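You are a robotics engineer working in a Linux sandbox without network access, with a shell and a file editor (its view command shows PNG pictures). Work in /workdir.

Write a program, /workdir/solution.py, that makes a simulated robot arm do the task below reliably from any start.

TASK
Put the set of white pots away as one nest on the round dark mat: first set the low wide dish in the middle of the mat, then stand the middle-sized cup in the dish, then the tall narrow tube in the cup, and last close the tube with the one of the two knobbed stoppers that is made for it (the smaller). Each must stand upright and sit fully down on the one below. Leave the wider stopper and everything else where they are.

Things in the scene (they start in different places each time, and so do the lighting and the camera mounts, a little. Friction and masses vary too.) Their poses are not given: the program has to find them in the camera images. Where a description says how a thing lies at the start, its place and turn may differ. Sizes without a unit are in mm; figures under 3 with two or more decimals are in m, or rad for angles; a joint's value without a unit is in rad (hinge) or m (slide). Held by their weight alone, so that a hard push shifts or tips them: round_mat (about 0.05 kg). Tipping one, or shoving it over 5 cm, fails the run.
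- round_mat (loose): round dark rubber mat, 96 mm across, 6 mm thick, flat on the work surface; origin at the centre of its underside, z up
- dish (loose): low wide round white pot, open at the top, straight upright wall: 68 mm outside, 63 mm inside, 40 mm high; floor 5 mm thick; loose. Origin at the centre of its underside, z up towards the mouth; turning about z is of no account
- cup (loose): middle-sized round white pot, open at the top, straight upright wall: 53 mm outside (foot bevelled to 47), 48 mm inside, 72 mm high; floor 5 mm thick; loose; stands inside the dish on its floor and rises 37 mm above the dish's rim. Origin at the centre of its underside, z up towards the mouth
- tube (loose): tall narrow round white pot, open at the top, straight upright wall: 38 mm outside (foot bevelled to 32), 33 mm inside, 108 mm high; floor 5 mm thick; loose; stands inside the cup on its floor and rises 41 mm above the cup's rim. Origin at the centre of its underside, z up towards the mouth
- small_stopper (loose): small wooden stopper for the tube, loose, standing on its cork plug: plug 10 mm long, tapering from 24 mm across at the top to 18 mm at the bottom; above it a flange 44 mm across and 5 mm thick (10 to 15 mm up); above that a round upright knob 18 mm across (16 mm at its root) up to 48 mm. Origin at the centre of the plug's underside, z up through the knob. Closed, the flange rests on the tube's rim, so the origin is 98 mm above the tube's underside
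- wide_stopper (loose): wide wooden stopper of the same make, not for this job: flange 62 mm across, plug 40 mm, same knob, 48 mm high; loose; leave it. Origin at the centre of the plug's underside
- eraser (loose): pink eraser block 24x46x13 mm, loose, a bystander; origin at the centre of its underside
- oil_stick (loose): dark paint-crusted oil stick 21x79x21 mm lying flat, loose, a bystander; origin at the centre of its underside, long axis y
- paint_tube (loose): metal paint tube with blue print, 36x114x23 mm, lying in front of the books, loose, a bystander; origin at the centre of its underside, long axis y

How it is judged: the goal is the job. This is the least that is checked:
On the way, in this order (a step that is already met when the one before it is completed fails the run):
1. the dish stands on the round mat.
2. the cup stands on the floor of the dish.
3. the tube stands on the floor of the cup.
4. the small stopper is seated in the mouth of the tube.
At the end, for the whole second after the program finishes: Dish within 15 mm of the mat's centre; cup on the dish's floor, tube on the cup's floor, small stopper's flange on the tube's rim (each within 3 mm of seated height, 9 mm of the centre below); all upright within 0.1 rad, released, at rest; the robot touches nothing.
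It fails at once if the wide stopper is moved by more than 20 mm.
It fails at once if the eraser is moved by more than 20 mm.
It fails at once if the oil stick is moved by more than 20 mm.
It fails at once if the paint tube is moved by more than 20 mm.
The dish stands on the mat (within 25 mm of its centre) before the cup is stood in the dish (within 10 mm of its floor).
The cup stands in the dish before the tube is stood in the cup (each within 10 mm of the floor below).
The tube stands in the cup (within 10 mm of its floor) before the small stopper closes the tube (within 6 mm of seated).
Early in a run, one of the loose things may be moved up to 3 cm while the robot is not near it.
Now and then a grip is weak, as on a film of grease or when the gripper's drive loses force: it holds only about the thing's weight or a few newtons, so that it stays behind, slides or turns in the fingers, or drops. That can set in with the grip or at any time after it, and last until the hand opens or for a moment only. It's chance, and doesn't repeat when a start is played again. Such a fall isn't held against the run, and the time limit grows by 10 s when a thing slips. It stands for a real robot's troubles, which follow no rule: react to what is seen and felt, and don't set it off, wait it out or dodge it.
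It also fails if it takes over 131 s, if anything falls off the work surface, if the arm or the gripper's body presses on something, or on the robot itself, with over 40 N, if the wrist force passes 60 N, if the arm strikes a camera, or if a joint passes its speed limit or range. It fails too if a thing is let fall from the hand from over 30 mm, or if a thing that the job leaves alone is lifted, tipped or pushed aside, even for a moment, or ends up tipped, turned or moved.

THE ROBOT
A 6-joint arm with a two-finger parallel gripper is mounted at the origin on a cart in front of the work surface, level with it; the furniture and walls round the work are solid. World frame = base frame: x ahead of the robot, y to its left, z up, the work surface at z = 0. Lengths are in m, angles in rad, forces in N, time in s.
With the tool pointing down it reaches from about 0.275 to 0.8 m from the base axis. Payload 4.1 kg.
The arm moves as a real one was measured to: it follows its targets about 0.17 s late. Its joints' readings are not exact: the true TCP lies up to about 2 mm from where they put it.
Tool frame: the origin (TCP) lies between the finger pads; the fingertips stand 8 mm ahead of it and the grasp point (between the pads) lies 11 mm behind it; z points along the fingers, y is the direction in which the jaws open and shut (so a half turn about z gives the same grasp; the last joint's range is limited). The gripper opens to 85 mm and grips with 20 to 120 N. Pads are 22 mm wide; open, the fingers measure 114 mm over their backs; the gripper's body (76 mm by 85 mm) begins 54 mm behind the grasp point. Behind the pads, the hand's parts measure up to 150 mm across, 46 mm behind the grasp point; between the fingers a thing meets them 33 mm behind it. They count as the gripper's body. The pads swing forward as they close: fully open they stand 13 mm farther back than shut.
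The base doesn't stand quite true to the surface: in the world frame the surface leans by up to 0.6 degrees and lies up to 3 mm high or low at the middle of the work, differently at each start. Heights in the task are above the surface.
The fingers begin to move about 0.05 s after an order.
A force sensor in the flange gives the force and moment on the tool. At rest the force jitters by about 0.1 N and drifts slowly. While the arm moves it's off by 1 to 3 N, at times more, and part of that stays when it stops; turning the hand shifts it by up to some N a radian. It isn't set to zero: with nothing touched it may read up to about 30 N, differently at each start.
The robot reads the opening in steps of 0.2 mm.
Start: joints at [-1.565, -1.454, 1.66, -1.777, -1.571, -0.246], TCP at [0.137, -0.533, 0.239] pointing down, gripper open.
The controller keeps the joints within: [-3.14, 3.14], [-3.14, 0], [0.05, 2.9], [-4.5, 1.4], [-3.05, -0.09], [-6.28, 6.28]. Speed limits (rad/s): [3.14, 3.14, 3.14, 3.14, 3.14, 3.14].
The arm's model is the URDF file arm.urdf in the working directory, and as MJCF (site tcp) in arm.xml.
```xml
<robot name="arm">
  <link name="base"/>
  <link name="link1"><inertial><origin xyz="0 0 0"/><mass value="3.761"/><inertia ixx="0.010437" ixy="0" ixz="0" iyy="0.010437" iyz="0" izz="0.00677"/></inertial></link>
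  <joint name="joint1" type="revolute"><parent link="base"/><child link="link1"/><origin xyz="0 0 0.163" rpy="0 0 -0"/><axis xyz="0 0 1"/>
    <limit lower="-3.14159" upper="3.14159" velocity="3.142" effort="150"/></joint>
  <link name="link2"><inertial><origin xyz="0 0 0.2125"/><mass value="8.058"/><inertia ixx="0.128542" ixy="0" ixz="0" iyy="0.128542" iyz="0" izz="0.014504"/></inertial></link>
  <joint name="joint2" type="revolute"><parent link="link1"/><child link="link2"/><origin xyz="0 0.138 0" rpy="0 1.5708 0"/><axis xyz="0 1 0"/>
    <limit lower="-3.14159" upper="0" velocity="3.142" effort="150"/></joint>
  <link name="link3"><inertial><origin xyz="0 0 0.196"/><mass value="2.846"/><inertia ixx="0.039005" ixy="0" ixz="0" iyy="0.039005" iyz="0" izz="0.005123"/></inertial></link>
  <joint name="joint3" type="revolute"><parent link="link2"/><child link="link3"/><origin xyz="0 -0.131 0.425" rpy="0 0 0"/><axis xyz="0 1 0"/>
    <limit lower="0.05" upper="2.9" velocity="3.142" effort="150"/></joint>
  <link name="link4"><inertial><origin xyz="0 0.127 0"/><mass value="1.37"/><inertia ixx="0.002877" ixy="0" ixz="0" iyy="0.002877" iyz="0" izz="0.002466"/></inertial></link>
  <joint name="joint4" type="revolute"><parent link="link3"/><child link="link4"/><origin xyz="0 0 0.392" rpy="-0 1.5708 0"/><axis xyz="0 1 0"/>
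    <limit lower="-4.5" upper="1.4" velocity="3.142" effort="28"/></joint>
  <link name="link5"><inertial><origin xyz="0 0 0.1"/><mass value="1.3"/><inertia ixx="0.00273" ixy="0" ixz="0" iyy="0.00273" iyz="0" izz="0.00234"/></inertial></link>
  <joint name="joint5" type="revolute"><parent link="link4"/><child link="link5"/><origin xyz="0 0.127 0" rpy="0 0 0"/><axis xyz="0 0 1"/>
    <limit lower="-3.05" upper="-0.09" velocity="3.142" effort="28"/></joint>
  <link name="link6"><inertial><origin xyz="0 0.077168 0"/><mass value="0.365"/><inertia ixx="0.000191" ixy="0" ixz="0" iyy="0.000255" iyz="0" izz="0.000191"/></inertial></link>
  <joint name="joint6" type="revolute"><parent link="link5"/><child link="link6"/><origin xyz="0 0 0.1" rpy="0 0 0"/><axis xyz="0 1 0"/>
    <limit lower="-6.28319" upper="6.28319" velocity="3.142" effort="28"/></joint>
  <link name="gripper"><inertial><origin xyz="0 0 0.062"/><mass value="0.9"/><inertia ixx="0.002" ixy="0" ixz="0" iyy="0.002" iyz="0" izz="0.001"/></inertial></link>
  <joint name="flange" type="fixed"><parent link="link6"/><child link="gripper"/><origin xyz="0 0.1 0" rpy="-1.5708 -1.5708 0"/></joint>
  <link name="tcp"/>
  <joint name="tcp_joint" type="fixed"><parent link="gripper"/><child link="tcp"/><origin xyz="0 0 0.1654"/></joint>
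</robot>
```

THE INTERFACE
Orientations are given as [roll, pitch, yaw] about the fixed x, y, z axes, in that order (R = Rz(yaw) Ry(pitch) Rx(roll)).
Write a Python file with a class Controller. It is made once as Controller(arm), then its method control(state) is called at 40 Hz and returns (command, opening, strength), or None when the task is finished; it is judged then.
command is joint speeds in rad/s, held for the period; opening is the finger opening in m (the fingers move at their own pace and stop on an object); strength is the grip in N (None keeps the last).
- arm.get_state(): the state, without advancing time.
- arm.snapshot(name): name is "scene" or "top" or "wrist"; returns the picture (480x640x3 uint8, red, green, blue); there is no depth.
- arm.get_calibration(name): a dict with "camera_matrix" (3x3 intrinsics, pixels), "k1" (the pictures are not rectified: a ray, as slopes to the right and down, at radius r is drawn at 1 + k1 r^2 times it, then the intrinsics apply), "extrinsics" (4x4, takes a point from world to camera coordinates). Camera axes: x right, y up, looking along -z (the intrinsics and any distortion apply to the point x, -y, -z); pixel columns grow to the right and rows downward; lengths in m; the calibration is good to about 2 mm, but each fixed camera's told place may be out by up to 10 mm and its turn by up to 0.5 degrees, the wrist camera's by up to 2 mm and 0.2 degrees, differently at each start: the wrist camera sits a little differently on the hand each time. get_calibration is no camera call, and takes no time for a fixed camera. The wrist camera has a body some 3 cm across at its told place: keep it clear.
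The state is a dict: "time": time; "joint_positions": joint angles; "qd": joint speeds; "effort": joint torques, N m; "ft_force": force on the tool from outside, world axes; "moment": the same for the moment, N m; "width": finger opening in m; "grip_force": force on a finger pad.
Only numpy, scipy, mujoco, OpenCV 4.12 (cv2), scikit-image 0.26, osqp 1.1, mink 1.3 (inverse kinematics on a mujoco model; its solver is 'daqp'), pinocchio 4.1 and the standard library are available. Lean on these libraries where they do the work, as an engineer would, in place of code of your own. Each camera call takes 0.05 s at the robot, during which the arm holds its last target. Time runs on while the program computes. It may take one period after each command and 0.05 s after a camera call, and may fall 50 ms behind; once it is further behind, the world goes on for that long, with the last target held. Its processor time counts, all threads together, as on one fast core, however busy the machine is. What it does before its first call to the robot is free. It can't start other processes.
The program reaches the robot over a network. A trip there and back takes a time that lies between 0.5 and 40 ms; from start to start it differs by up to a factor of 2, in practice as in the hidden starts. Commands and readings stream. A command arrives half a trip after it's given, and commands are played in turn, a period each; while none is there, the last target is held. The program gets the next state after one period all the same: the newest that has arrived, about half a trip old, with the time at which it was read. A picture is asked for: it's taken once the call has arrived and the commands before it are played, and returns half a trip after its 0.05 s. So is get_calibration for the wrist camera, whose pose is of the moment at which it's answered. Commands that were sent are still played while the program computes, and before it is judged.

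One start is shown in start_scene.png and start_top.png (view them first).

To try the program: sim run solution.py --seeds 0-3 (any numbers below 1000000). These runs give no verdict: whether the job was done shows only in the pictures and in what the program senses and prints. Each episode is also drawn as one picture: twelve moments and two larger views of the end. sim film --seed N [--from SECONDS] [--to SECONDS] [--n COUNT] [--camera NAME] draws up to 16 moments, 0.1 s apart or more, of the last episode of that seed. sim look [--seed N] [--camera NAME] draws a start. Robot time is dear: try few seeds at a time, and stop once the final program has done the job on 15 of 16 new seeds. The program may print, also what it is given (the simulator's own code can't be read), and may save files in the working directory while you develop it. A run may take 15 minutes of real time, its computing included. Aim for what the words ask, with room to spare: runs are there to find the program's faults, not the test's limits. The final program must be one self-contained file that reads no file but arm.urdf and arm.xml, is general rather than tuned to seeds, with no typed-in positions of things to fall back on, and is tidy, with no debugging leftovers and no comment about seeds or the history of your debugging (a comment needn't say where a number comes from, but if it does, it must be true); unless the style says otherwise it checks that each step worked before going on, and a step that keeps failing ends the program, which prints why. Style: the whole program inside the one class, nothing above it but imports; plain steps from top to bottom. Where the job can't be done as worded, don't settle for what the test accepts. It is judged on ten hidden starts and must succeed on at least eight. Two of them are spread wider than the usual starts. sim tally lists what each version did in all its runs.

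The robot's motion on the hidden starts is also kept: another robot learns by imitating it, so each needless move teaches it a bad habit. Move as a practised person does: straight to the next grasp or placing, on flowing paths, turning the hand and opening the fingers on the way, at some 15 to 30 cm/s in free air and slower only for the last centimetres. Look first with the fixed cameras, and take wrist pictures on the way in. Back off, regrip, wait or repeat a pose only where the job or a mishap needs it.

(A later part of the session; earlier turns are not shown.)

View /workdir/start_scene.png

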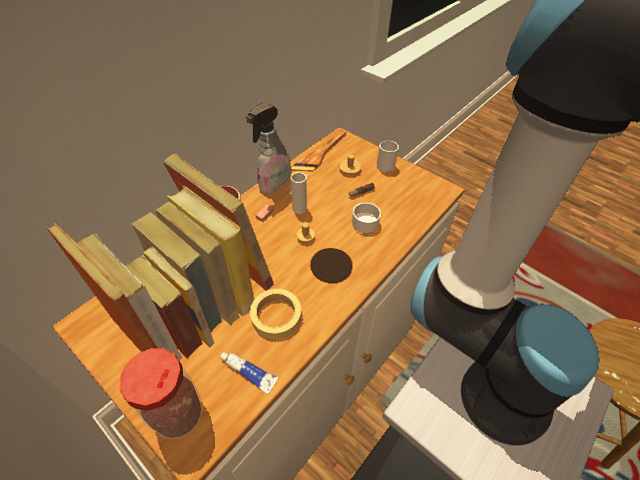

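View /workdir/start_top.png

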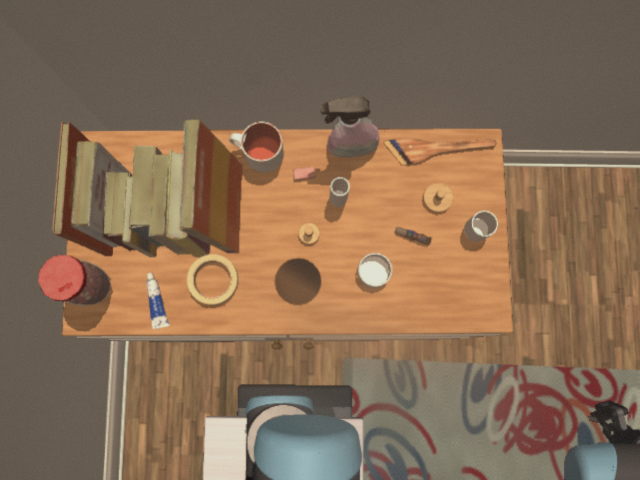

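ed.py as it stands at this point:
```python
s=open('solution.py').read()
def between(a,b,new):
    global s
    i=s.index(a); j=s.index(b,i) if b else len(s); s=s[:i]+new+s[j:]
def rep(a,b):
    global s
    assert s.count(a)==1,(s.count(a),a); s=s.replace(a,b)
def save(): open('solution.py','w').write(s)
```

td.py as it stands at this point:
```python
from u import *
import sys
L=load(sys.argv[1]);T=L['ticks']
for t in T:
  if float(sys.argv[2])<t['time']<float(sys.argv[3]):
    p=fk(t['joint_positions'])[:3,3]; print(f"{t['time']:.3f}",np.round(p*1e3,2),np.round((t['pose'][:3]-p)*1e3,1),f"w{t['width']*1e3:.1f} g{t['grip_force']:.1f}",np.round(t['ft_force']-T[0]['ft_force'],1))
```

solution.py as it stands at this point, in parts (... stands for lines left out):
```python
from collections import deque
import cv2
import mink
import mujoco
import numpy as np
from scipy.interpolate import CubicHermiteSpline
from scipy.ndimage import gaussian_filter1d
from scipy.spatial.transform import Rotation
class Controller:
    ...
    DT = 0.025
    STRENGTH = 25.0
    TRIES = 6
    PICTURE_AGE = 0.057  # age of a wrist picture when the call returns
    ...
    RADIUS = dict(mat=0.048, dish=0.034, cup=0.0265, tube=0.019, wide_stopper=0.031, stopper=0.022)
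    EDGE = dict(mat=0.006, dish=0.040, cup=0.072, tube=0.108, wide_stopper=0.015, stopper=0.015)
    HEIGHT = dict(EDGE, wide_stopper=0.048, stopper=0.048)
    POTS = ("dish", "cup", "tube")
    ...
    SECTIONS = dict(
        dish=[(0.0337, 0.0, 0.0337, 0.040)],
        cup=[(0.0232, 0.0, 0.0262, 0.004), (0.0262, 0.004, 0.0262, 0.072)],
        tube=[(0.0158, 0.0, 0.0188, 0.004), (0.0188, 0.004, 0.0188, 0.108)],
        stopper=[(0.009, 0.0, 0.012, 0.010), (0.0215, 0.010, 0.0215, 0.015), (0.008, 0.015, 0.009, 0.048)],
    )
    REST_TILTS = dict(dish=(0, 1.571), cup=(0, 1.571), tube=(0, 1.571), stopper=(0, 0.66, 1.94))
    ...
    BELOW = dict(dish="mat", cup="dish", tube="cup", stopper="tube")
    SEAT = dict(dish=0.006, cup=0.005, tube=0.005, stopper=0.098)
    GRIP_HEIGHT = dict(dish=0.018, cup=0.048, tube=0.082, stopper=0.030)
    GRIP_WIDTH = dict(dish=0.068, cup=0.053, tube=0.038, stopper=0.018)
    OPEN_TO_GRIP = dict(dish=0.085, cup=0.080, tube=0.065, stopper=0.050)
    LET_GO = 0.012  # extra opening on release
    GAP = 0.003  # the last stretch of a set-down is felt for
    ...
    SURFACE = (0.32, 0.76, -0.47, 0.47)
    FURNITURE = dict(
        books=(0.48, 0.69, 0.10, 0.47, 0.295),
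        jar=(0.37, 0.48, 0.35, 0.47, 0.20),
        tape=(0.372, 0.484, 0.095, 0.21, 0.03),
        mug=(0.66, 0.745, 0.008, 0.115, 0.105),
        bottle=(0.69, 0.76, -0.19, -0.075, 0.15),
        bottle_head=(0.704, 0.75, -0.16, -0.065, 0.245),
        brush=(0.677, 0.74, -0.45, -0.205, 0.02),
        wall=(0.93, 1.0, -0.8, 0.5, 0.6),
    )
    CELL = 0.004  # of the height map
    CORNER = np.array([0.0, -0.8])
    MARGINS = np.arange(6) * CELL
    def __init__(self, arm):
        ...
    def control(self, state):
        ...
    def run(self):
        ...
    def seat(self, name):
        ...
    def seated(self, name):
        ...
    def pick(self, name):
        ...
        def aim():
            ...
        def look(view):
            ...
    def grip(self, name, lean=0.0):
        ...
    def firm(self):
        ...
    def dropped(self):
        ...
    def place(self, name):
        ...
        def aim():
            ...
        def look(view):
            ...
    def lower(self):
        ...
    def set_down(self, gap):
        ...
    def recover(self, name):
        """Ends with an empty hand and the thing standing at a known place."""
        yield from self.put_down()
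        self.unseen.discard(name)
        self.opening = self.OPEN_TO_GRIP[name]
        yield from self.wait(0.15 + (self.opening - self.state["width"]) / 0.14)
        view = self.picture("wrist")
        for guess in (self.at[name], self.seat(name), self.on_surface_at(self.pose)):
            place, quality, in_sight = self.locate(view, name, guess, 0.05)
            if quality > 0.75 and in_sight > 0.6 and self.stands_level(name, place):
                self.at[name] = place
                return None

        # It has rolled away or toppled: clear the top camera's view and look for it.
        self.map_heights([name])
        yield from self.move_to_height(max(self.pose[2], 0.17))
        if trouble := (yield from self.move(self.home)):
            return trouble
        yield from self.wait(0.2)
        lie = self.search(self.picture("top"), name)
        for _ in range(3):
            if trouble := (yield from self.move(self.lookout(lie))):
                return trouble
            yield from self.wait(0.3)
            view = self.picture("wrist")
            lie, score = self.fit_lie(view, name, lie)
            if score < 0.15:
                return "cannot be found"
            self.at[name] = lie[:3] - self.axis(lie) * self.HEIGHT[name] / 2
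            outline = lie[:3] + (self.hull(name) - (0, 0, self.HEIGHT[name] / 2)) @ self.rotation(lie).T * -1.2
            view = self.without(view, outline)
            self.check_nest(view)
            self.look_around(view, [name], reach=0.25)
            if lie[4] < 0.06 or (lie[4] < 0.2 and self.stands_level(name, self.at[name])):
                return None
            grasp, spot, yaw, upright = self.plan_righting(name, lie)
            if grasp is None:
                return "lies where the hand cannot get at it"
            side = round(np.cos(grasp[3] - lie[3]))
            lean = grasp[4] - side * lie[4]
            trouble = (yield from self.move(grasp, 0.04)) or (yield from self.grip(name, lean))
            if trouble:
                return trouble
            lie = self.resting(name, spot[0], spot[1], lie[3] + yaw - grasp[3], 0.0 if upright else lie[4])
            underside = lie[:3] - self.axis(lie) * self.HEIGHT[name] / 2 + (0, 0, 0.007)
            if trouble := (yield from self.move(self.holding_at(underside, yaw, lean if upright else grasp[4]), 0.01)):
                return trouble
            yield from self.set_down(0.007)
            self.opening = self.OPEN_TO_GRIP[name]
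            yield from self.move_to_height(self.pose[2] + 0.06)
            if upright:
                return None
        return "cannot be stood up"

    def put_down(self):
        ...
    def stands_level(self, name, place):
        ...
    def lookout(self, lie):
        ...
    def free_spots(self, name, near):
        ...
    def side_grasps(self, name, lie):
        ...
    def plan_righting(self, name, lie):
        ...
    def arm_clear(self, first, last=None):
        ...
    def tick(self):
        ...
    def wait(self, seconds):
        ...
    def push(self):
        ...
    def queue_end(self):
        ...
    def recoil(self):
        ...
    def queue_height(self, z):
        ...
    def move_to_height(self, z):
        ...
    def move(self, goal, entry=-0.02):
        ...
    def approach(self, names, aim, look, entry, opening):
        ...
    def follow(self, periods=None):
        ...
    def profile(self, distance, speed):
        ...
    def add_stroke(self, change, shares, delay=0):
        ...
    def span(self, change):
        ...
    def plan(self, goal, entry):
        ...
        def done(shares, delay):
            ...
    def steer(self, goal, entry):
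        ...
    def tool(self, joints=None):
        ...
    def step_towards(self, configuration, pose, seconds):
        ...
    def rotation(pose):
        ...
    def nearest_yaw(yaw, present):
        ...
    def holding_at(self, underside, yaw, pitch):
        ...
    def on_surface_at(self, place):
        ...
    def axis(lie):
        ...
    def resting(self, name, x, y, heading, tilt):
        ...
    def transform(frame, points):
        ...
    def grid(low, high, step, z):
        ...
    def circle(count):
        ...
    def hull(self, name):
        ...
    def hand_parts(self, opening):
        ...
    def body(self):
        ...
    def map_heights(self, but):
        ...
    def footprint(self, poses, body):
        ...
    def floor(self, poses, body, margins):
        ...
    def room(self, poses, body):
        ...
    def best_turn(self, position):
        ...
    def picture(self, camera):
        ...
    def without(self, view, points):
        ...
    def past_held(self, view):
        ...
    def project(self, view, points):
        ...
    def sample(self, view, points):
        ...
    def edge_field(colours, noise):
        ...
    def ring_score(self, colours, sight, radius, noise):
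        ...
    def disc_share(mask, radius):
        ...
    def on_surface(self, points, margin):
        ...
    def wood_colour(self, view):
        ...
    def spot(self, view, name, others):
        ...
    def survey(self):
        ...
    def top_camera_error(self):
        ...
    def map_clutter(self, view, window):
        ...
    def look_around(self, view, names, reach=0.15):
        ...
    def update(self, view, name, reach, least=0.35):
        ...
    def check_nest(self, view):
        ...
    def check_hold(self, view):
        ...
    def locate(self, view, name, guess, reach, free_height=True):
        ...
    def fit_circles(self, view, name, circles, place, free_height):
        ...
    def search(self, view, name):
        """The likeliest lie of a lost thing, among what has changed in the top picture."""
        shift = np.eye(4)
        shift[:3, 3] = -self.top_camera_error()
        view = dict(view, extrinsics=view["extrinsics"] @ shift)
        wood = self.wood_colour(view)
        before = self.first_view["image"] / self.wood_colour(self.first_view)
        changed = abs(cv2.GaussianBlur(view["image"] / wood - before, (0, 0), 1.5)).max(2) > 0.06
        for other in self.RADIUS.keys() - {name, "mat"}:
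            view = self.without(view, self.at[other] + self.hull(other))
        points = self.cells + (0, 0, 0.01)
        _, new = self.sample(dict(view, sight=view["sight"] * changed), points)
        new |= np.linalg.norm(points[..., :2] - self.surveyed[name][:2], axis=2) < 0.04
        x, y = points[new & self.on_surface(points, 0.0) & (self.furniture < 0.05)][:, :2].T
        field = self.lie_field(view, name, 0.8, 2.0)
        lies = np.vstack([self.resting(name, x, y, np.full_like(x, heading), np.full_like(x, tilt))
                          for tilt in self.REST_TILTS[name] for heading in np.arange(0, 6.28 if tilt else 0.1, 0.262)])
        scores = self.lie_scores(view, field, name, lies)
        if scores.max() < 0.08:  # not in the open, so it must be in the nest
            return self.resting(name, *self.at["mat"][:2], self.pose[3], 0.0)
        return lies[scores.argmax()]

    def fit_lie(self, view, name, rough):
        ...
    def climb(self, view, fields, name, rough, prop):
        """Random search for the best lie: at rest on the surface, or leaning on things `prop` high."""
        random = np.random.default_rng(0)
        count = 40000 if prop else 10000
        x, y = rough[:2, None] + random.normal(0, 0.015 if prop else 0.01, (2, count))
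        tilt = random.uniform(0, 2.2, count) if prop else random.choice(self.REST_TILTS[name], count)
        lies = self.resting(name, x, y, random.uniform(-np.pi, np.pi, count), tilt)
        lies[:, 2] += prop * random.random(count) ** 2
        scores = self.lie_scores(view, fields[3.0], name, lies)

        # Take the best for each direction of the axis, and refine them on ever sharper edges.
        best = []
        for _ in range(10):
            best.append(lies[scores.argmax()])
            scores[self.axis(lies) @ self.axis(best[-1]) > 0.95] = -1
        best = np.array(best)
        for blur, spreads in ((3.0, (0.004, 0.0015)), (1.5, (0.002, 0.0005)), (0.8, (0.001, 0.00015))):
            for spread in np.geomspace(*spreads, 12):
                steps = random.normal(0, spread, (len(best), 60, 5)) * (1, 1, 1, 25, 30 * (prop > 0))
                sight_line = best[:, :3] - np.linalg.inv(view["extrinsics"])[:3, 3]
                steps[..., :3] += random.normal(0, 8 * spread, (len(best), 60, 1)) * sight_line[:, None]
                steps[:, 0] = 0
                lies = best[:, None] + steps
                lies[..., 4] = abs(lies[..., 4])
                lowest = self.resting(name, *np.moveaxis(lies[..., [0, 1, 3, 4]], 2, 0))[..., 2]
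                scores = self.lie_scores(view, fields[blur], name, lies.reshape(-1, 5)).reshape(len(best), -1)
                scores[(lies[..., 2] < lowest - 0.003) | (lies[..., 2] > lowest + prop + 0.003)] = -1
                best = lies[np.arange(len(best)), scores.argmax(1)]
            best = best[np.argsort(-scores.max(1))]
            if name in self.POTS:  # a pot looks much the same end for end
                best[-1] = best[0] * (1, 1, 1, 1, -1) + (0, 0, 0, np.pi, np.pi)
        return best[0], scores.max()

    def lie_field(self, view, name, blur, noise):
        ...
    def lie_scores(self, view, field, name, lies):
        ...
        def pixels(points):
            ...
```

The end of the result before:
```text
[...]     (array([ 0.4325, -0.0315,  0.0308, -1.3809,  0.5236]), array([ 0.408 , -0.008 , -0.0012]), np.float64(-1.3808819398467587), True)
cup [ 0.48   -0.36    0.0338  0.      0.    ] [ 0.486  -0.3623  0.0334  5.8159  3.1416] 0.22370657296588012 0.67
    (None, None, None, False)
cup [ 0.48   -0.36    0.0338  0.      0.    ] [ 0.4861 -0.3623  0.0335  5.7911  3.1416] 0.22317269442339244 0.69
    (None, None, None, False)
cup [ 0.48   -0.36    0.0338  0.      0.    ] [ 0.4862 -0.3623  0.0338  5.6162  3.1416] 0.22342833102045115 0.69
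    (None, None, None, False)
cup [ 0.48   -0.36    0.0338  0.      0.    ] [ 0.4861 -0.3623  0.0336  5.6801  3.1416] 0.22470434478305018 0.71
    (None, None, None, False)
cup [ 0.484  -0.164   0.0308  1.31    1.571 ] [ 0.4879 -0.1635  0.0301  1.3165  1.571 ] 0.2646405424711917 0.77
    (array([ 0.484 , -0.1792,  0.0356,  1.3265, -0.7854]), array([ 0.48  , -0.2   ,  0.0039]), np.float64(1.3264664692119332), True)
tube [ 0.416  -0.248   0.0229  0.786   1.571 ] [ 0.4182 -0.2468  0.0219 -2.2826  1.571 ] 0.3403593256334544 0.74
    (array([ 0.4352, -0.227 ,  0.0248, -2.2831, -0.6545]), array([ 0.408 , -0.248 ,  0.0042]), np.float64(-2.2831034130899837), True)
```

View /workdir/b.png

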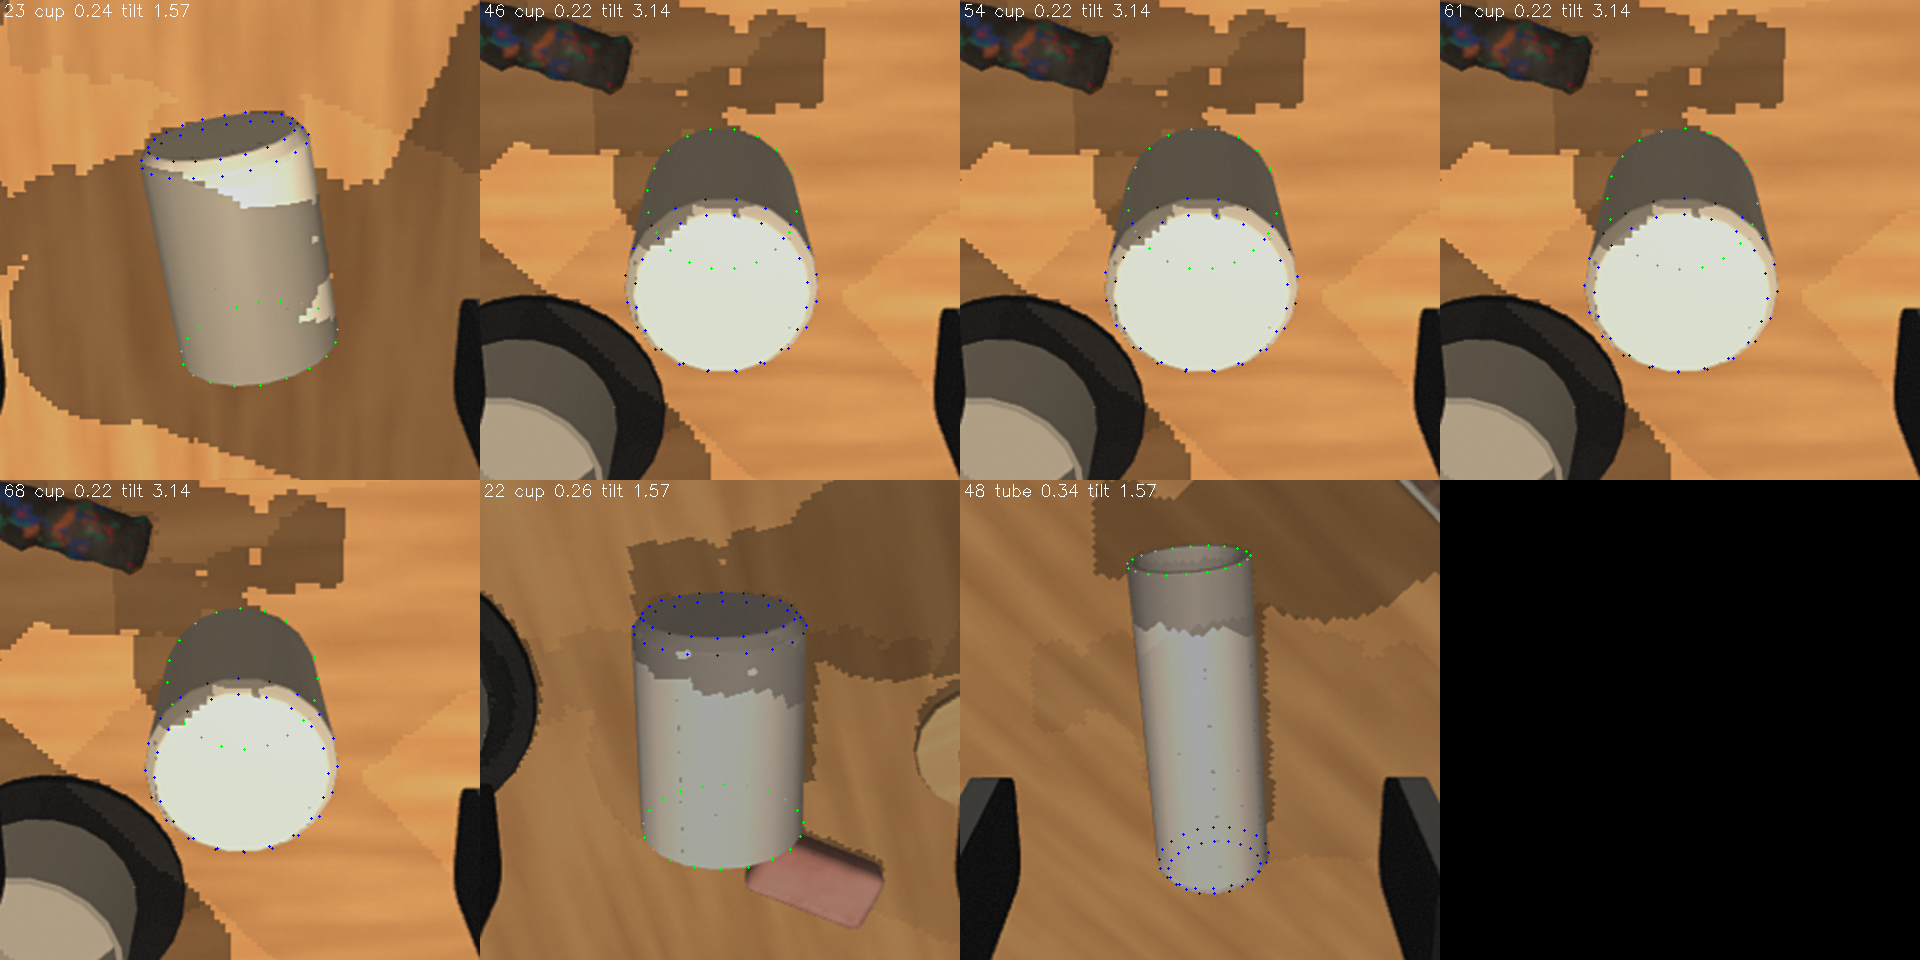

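```bash
cd /workdir; python - <<'E'
from ed import *
rep('if name in self.POTS:  # a pot looks much the same end for end','if name in ("cup", "tube"):  # only the bevel tells their ends apart, so try both ways')
rep("if score < 0.15:","if score < 0.07:")
rep("self.lie_field(view, name, 0.8, 2.0)","self.lie_field(view, name, 0.8, 1.5)")
rep("scores.max() < 0.08:","scores.max() < 0.06:")
save()
E
cat solution.py wrap.py topple.py > dev2.py; sim run dev2.py --seeds 5-7
```

```text
seed 5: ran (86.63 s, 2.36 s of it while the program computed)
  peaks (forces smoothed over 0.04 s; joint_speed as a share of its limit): {'wrist_N': 14.69, 'joint_speed': 0.59}
  printed:
    data/r1799218793298719023.pkl
    cup: TEST: toppled on purpose
       (t=16.42)
    tube: TEST: toppled on purpose
       (t=43.97)
    stopper: TEST: toppled on purpose
       (t=79.89)
    The dish sits on the mat, 4.0 mm off its centre.
    The cup sits on the dish, 0.7 mm off its centre.
    The tube sits on the cup, 1.9 mm off its centre.
    The stopper sits on the tube, 0.5 mm off its centre.
seed 6: ran (91.93 s, 3.63 s of it while the program computed)
  peaks (forces smoothed over 0.04 s; joint_speed as a share of its limit): {'wrist_N': 13.37, 'joint_speed': 0.63}
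  printed:
    data/r1799218793401563119.pkl
    cup: TEST: toppled on purpose
       (t=15.29)
    tube: TEST: toppled on purpose
       (t=42.12)
    stopper: TEST: toppled on purpose
       (t=70.61)
    The dish sits on the mat, 0.5 mm off its centre.
    The cup sits on the dish, 0.3 mm off its centre.
    The tube sits on the cup, 0.5 mm off its centre.
    The stopper sits on the tube, 0.3 mm off its centre.
seed 7: ran (92.53 s, 4.18 s of it while the program computed)
  peaks (forces smoothed over 0.04 s; joint_speed as a share of its limit): {'wrist_N': 7.54, 'joint_speed': 0.76}
  printed:
    data/r1799218793515962976.pkl
    cup: TEST: toppled on purpose
       (t=14.28)
    tube: TEST: toppled on purpose
       (t=41.07)
    stopper: slipped out of the fingers
       (t=73.28)
    The dish sits on the mat, 1.7 mm off its centre.
    The cup sits on the dish, 0.4 mm off its centre.
    The tube sits on the cup, 0.4 mm off its centre.
    The stopper sits on the tube, 0.4 mm off its centre.
seed 5 drawn, picture: /workdir/pics/film_15_5.png
seed 6 drawn, picture: /workdir/pics/film_15_6.png
seed 7 drawn, picture: /workdir/pics/film_15_7.png
3 run
```

```bash
cd /workdir; python lie.py data/r17992187934* data/r17992187932* data/r17992187935*; python td.py data/r1799218793515962976.pkl 72.2 73.4 | awk 'NR%2'; python rep.py data/r1799218793298719023.pkl | grep -E "mat|dish|cpu"; python -c "
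import cv2,numpy as np
cv2.imwrite('m2.png',np.vstack([cv2.imread(f'pics/film_15_{i}.png')[675:] for i in (5,6,7)]))"
```

View /workdir/b.png

View /workdir/m2.png

```text
cup [ 0.488  -0.164   0.0308  4.454   1.571 ] [ 0.4881 -0.1634  0.0301  1.3174  1.571 ] 0.2658502365418177 0.64
    (array([ 0.4919, -0.1489,  0.03  , -1.8241, -0.6545]), array([ 0.48  , -0.176 ,  0.0039]), np.float64(-2.3477477296007567), True)
tube [ 0.492  -0.268   0.0233  5.24    1.571 ] [ 0.493  -0.269   0.0217 -1.1503  1.571 ] 0.2691645319950388 2.09
    (array([ 0.5057, -0.2973,  0.0217, -1.1503,  0.7854]), array([ 0.504 , -0.272 ,  0.0045]), np.float64(-1.1503387330340724), True)
stopper [ 0.492  -0.208   0.0283  0.      0.    ] [ 0.4996 -0.2102  0.0259 -0.4065  0.66  ] 0.13263252418815316 0.89
    (array([ 0.5047, -0.2124,  0.033 , -0.4065,  0.1309]), array([ 0.48  , -0.2   ,  0.0043]), np.float64(-0.4065153324703008), True)
cup [ 0.428  -0.016   0.0251  1.572   1.571 ] [ 0.4299 -0.0161  0.0258  1.739   1.571 ] 0.254203771585503 0.66
    (array([ 0.4274, -0.0013,  0.0258, -1.4026, -0.5236]), array([ 0.432 , -0.008 , -0.0012]), np.float64(-1.9261726457291548), True)
tube [ 0.568  -0.052   0.0172  1.048   1.571 ] [ 0.5687 -0.0515  0.0169  1.0327  1.571 ] 0.30924027104636165 0.74
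    (array([ 0.5846, -0.0249,  0.0169, -2.1089, -0.    ]), array([ 0.528 , -0.08  , -0.0017]), np.float64(-2.6325193314606903), False)
tube [ 0.528  -0.08    0.0171  0.5091  1.571 ] [ 0.528  -0.0798  0.0168  0.509   1.571 ] 0.2840672959224024 0.69
    (array([ 0.5551, -0.0646,  0.0168, -2.6326, -0.6545]), array([ 0.528 , -0.08  , -0.0019]), np.float64(-2.6325718052988036), True)
cup [ 0.548  -0.132   0.0286  0.786   1.571 ] [ 0.5527 -0.136   0.0282  0.7656  1.571 ] 0.2552587820380091 0.62
    (array([ 0.5636, -0.1256,  0.0282, -2.376 , -0.6545]), array([ 0.6  , -0.152,  0.003]), np.float64(-2.3759970701381365), True)
tube [ 0.576 -0.172  0.021  0.524  1.571] [ 0.5802 -0.1739  0.021   0.5182  1.571 ] 0.2881627856575346 1.9
    (array([ 0.6071, -0.1586,  0.021 , -2.6234, -0.    ]), array([ 0.552 , -0.152 ,  0.0028]), np.float64(-2.0998257428634313), False)
tube [ 0.552  -0.152   0.0216  1.0418  1.571 ] [ 0.5528 -0.1521  0.0208  1.0372  1.571 ] 0.2680839944287774 0.7
    (array([ 0.5686, -0.1254,  0.0208, -2.1043, -0.6545]), array([ 0.552 , -0.152 ,  0.0028]), np.float64(-2.104343400871515), True)
stopper [0.448  0.052  0.0264 0.     0.    ] [0.4486 0.0537 0.0234 3.0808 0.    ] 0.16262709059391767 2.08
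72.225 [447.18  54.05  42.55] [ -0.   -0.1 -10.4] w50.1 g0.0 [ 0.5 -1.4 -0.3]
72.275 [447.11  54.02  38.68] [ 0.  -0.  -6.5] w50.1 g0.0 [-0.5 -1.8 -0.6]
72.325 [447.06  54.01  36.03] [ 0.1 -0.  -3.9] w50.1 g0.0 [ 0.7 -1.3 -0.4]
72.375 [447.11  54.    34.45] [ 0.  -0.  -2.3] w47.5 g0.0 [-0.2 -1.1 -0.4]
72.425 [447.08  54.    33.45] [ 0.1 -0.  -1.3] w40.4 g0.0 [ 0.3 -1.1  0.1]
72.475 [447.09  54.    32.88] [ 0.1 -0.  -0.7] w33.0 g0.0 [ 0.2 -1.   0.3]
72.525 [447.1   54.    32.56] [ 0.  -0.  -0.4] w25.8 g0.0 [-0.4 -1.5  0.2]
72.575 [447.13  53.99  32.39] [ 0.   0.  -0.2] w21.9 g0.0 [-0.5 -1.2  0.3]
72.625 [447.13  53.99  32.29] [ 0.  -0.  -0.1] w18.8 g0.0 [-0.2 -1.2  0.4]
72.675 [447.21  53.98  32.31] [-0.1  0.  -0.1] w17.1 g24.4 [-2.1 -0.8  3.8]
72.725 [447.2   53.98  32.3 ] [-0.   0.   0.1] w17.1 g24.4 [-1.6 -0.7  3.7]
72.775 [447.21  53.98  32.3 ] [-0.1  0.   0.8] w17.1 g24.4 [-1.8 -1.   3.7]
72.825 [447.2   53.99  32.32] [-0.   0.   2.7] w17.1 g24.4 [-1.5 -0.9  2.9]
72.875 [447.13  54.    32.42] [ 0.  -0.   6.1] w17.1 g24.3 [-0.4 -1.5 -0.6]
72.925 [447.07  54.    32.87] [ 0.1 -0.  10.9] w17.1 g19.9 [ 0.2 -0.8 -1. ]
72.975 [447.02  54.01  34.06] [ 0.1 -0.  16.7] w17.7 g3.1 [ 0.6 -0.2 -0.7]
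73.025 [446.99  54.01  36.33] [ 0.2 -0.  22.8] w17.7 g1.2 [ 0.2 -1.  -1.5]
73.075 [446.99  54.    39.93] [ 0.2 -0.  28.4] w17.7 g0.8 [ 0.5 -1.5 -1. ]
73.125 [447.01  54.    44.98] [ 0.1 -0.  33. ] w17.7 g0.7 [-0.3 -0.4 -1.5]
73.175 [447.09  53.98  51.43] [ 0.1  0.  36.1] w17.7 g0.4 [-0.5  0.4 -0.7]
73.225 [447.2   53.96  59.01] [-0.   0.  38.2] w17.2 g0.0 [-0.  -0.1 -0.9]
73.275 [447.33  53.95  67.42] [-0.2  0.  26. ] w9.8 g0.0 [ 0.2 -0.8 -0.3]
73.325 [447.44  53.93  76.35] [-0.3  0.  -0.3] w1.9 g0.0 [-0.8  0.3 -0.4]
73.375 [447.78  53.88  84.42] [ -0.6   0.1 -17. ] w0.0 g0.0 [-0.3  0.   2.7]
3.16   pic1 dish              [624.1 -95.8   0.9] d [0.1 0.2 0.9] cover 0.98/1.00
3.48   pic2 dish              [625.2 -94.5  -0.7] d [ 1.1  1.3 -1.6] cover 0.97/1.00
6.15   pic3 mat               [ 399.1 -290.4   -2.1] d [2.3 1.8 0.2] cover 0.95/0.76
6.15   pic3 dish         HANG [ 0.1  0.7 18.9] d [ 0.1  0.7 -0.4] cover 0.90/0.72
6.47   pic4 mat               [ 398.1 -291.6   -2.6] d [-1.  -1.2 -0.6] cover 1.00/0.60
6.47   pic4 dish         HANG [ 0.1  0.8 18.9] d [ 0.  0. -0.] cover 0.93/0.72
7.63   pic5 dish              [ 398.3 -291.7    3.4] d [ 0.2 -0.1  0.1] cover 0.89/0.98
23.32   pic10 dish              [ 398.3 -291.7    3.4] d [0. 0. 0.] cover 0.00/0.00
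23.32   pic10 dish              [ 398.3 -291.7    3.4] d [0. 0. 0.] cover 0.00/0.00
35.44   pic13 dish              [ 398.3 -291.7    3.4] d [ 0. -0.  0.] cover 1.00/0.82
35.77   pic14 dish              [ 398.3 -292.8    3.4] d [ 0.  -1.2  0. ] cover 1.00/0.56
cpu [(0.0, 0.36), (3.2, 0.059), (3.5, 0.032), (6.2, 0.034), (6.5, 0.038), (7.6, 0.03), (9.2, 0.03), (10.5, 0.031), (16.6, 0.067), (20.0, 0.458), (23.3, 0.874), (32.6, 0.048), (35.4, 0.039), (35.8, 0.027), (37.1, 0.026), (38.5, 0.043), (44.0, 0.066), (47.3, 0.515), (50.9, 1.086), (58.1, 0.912), (67.1, 0.035), (69.8, 0.032), (73.1, 0.049), (73.5, 0.028), (74.4, 0.032), (79.9, 0.068), (80.2, 0.027), (82.9, 0.042), (83.2, 0.031), (84.3, 0.027)]
```

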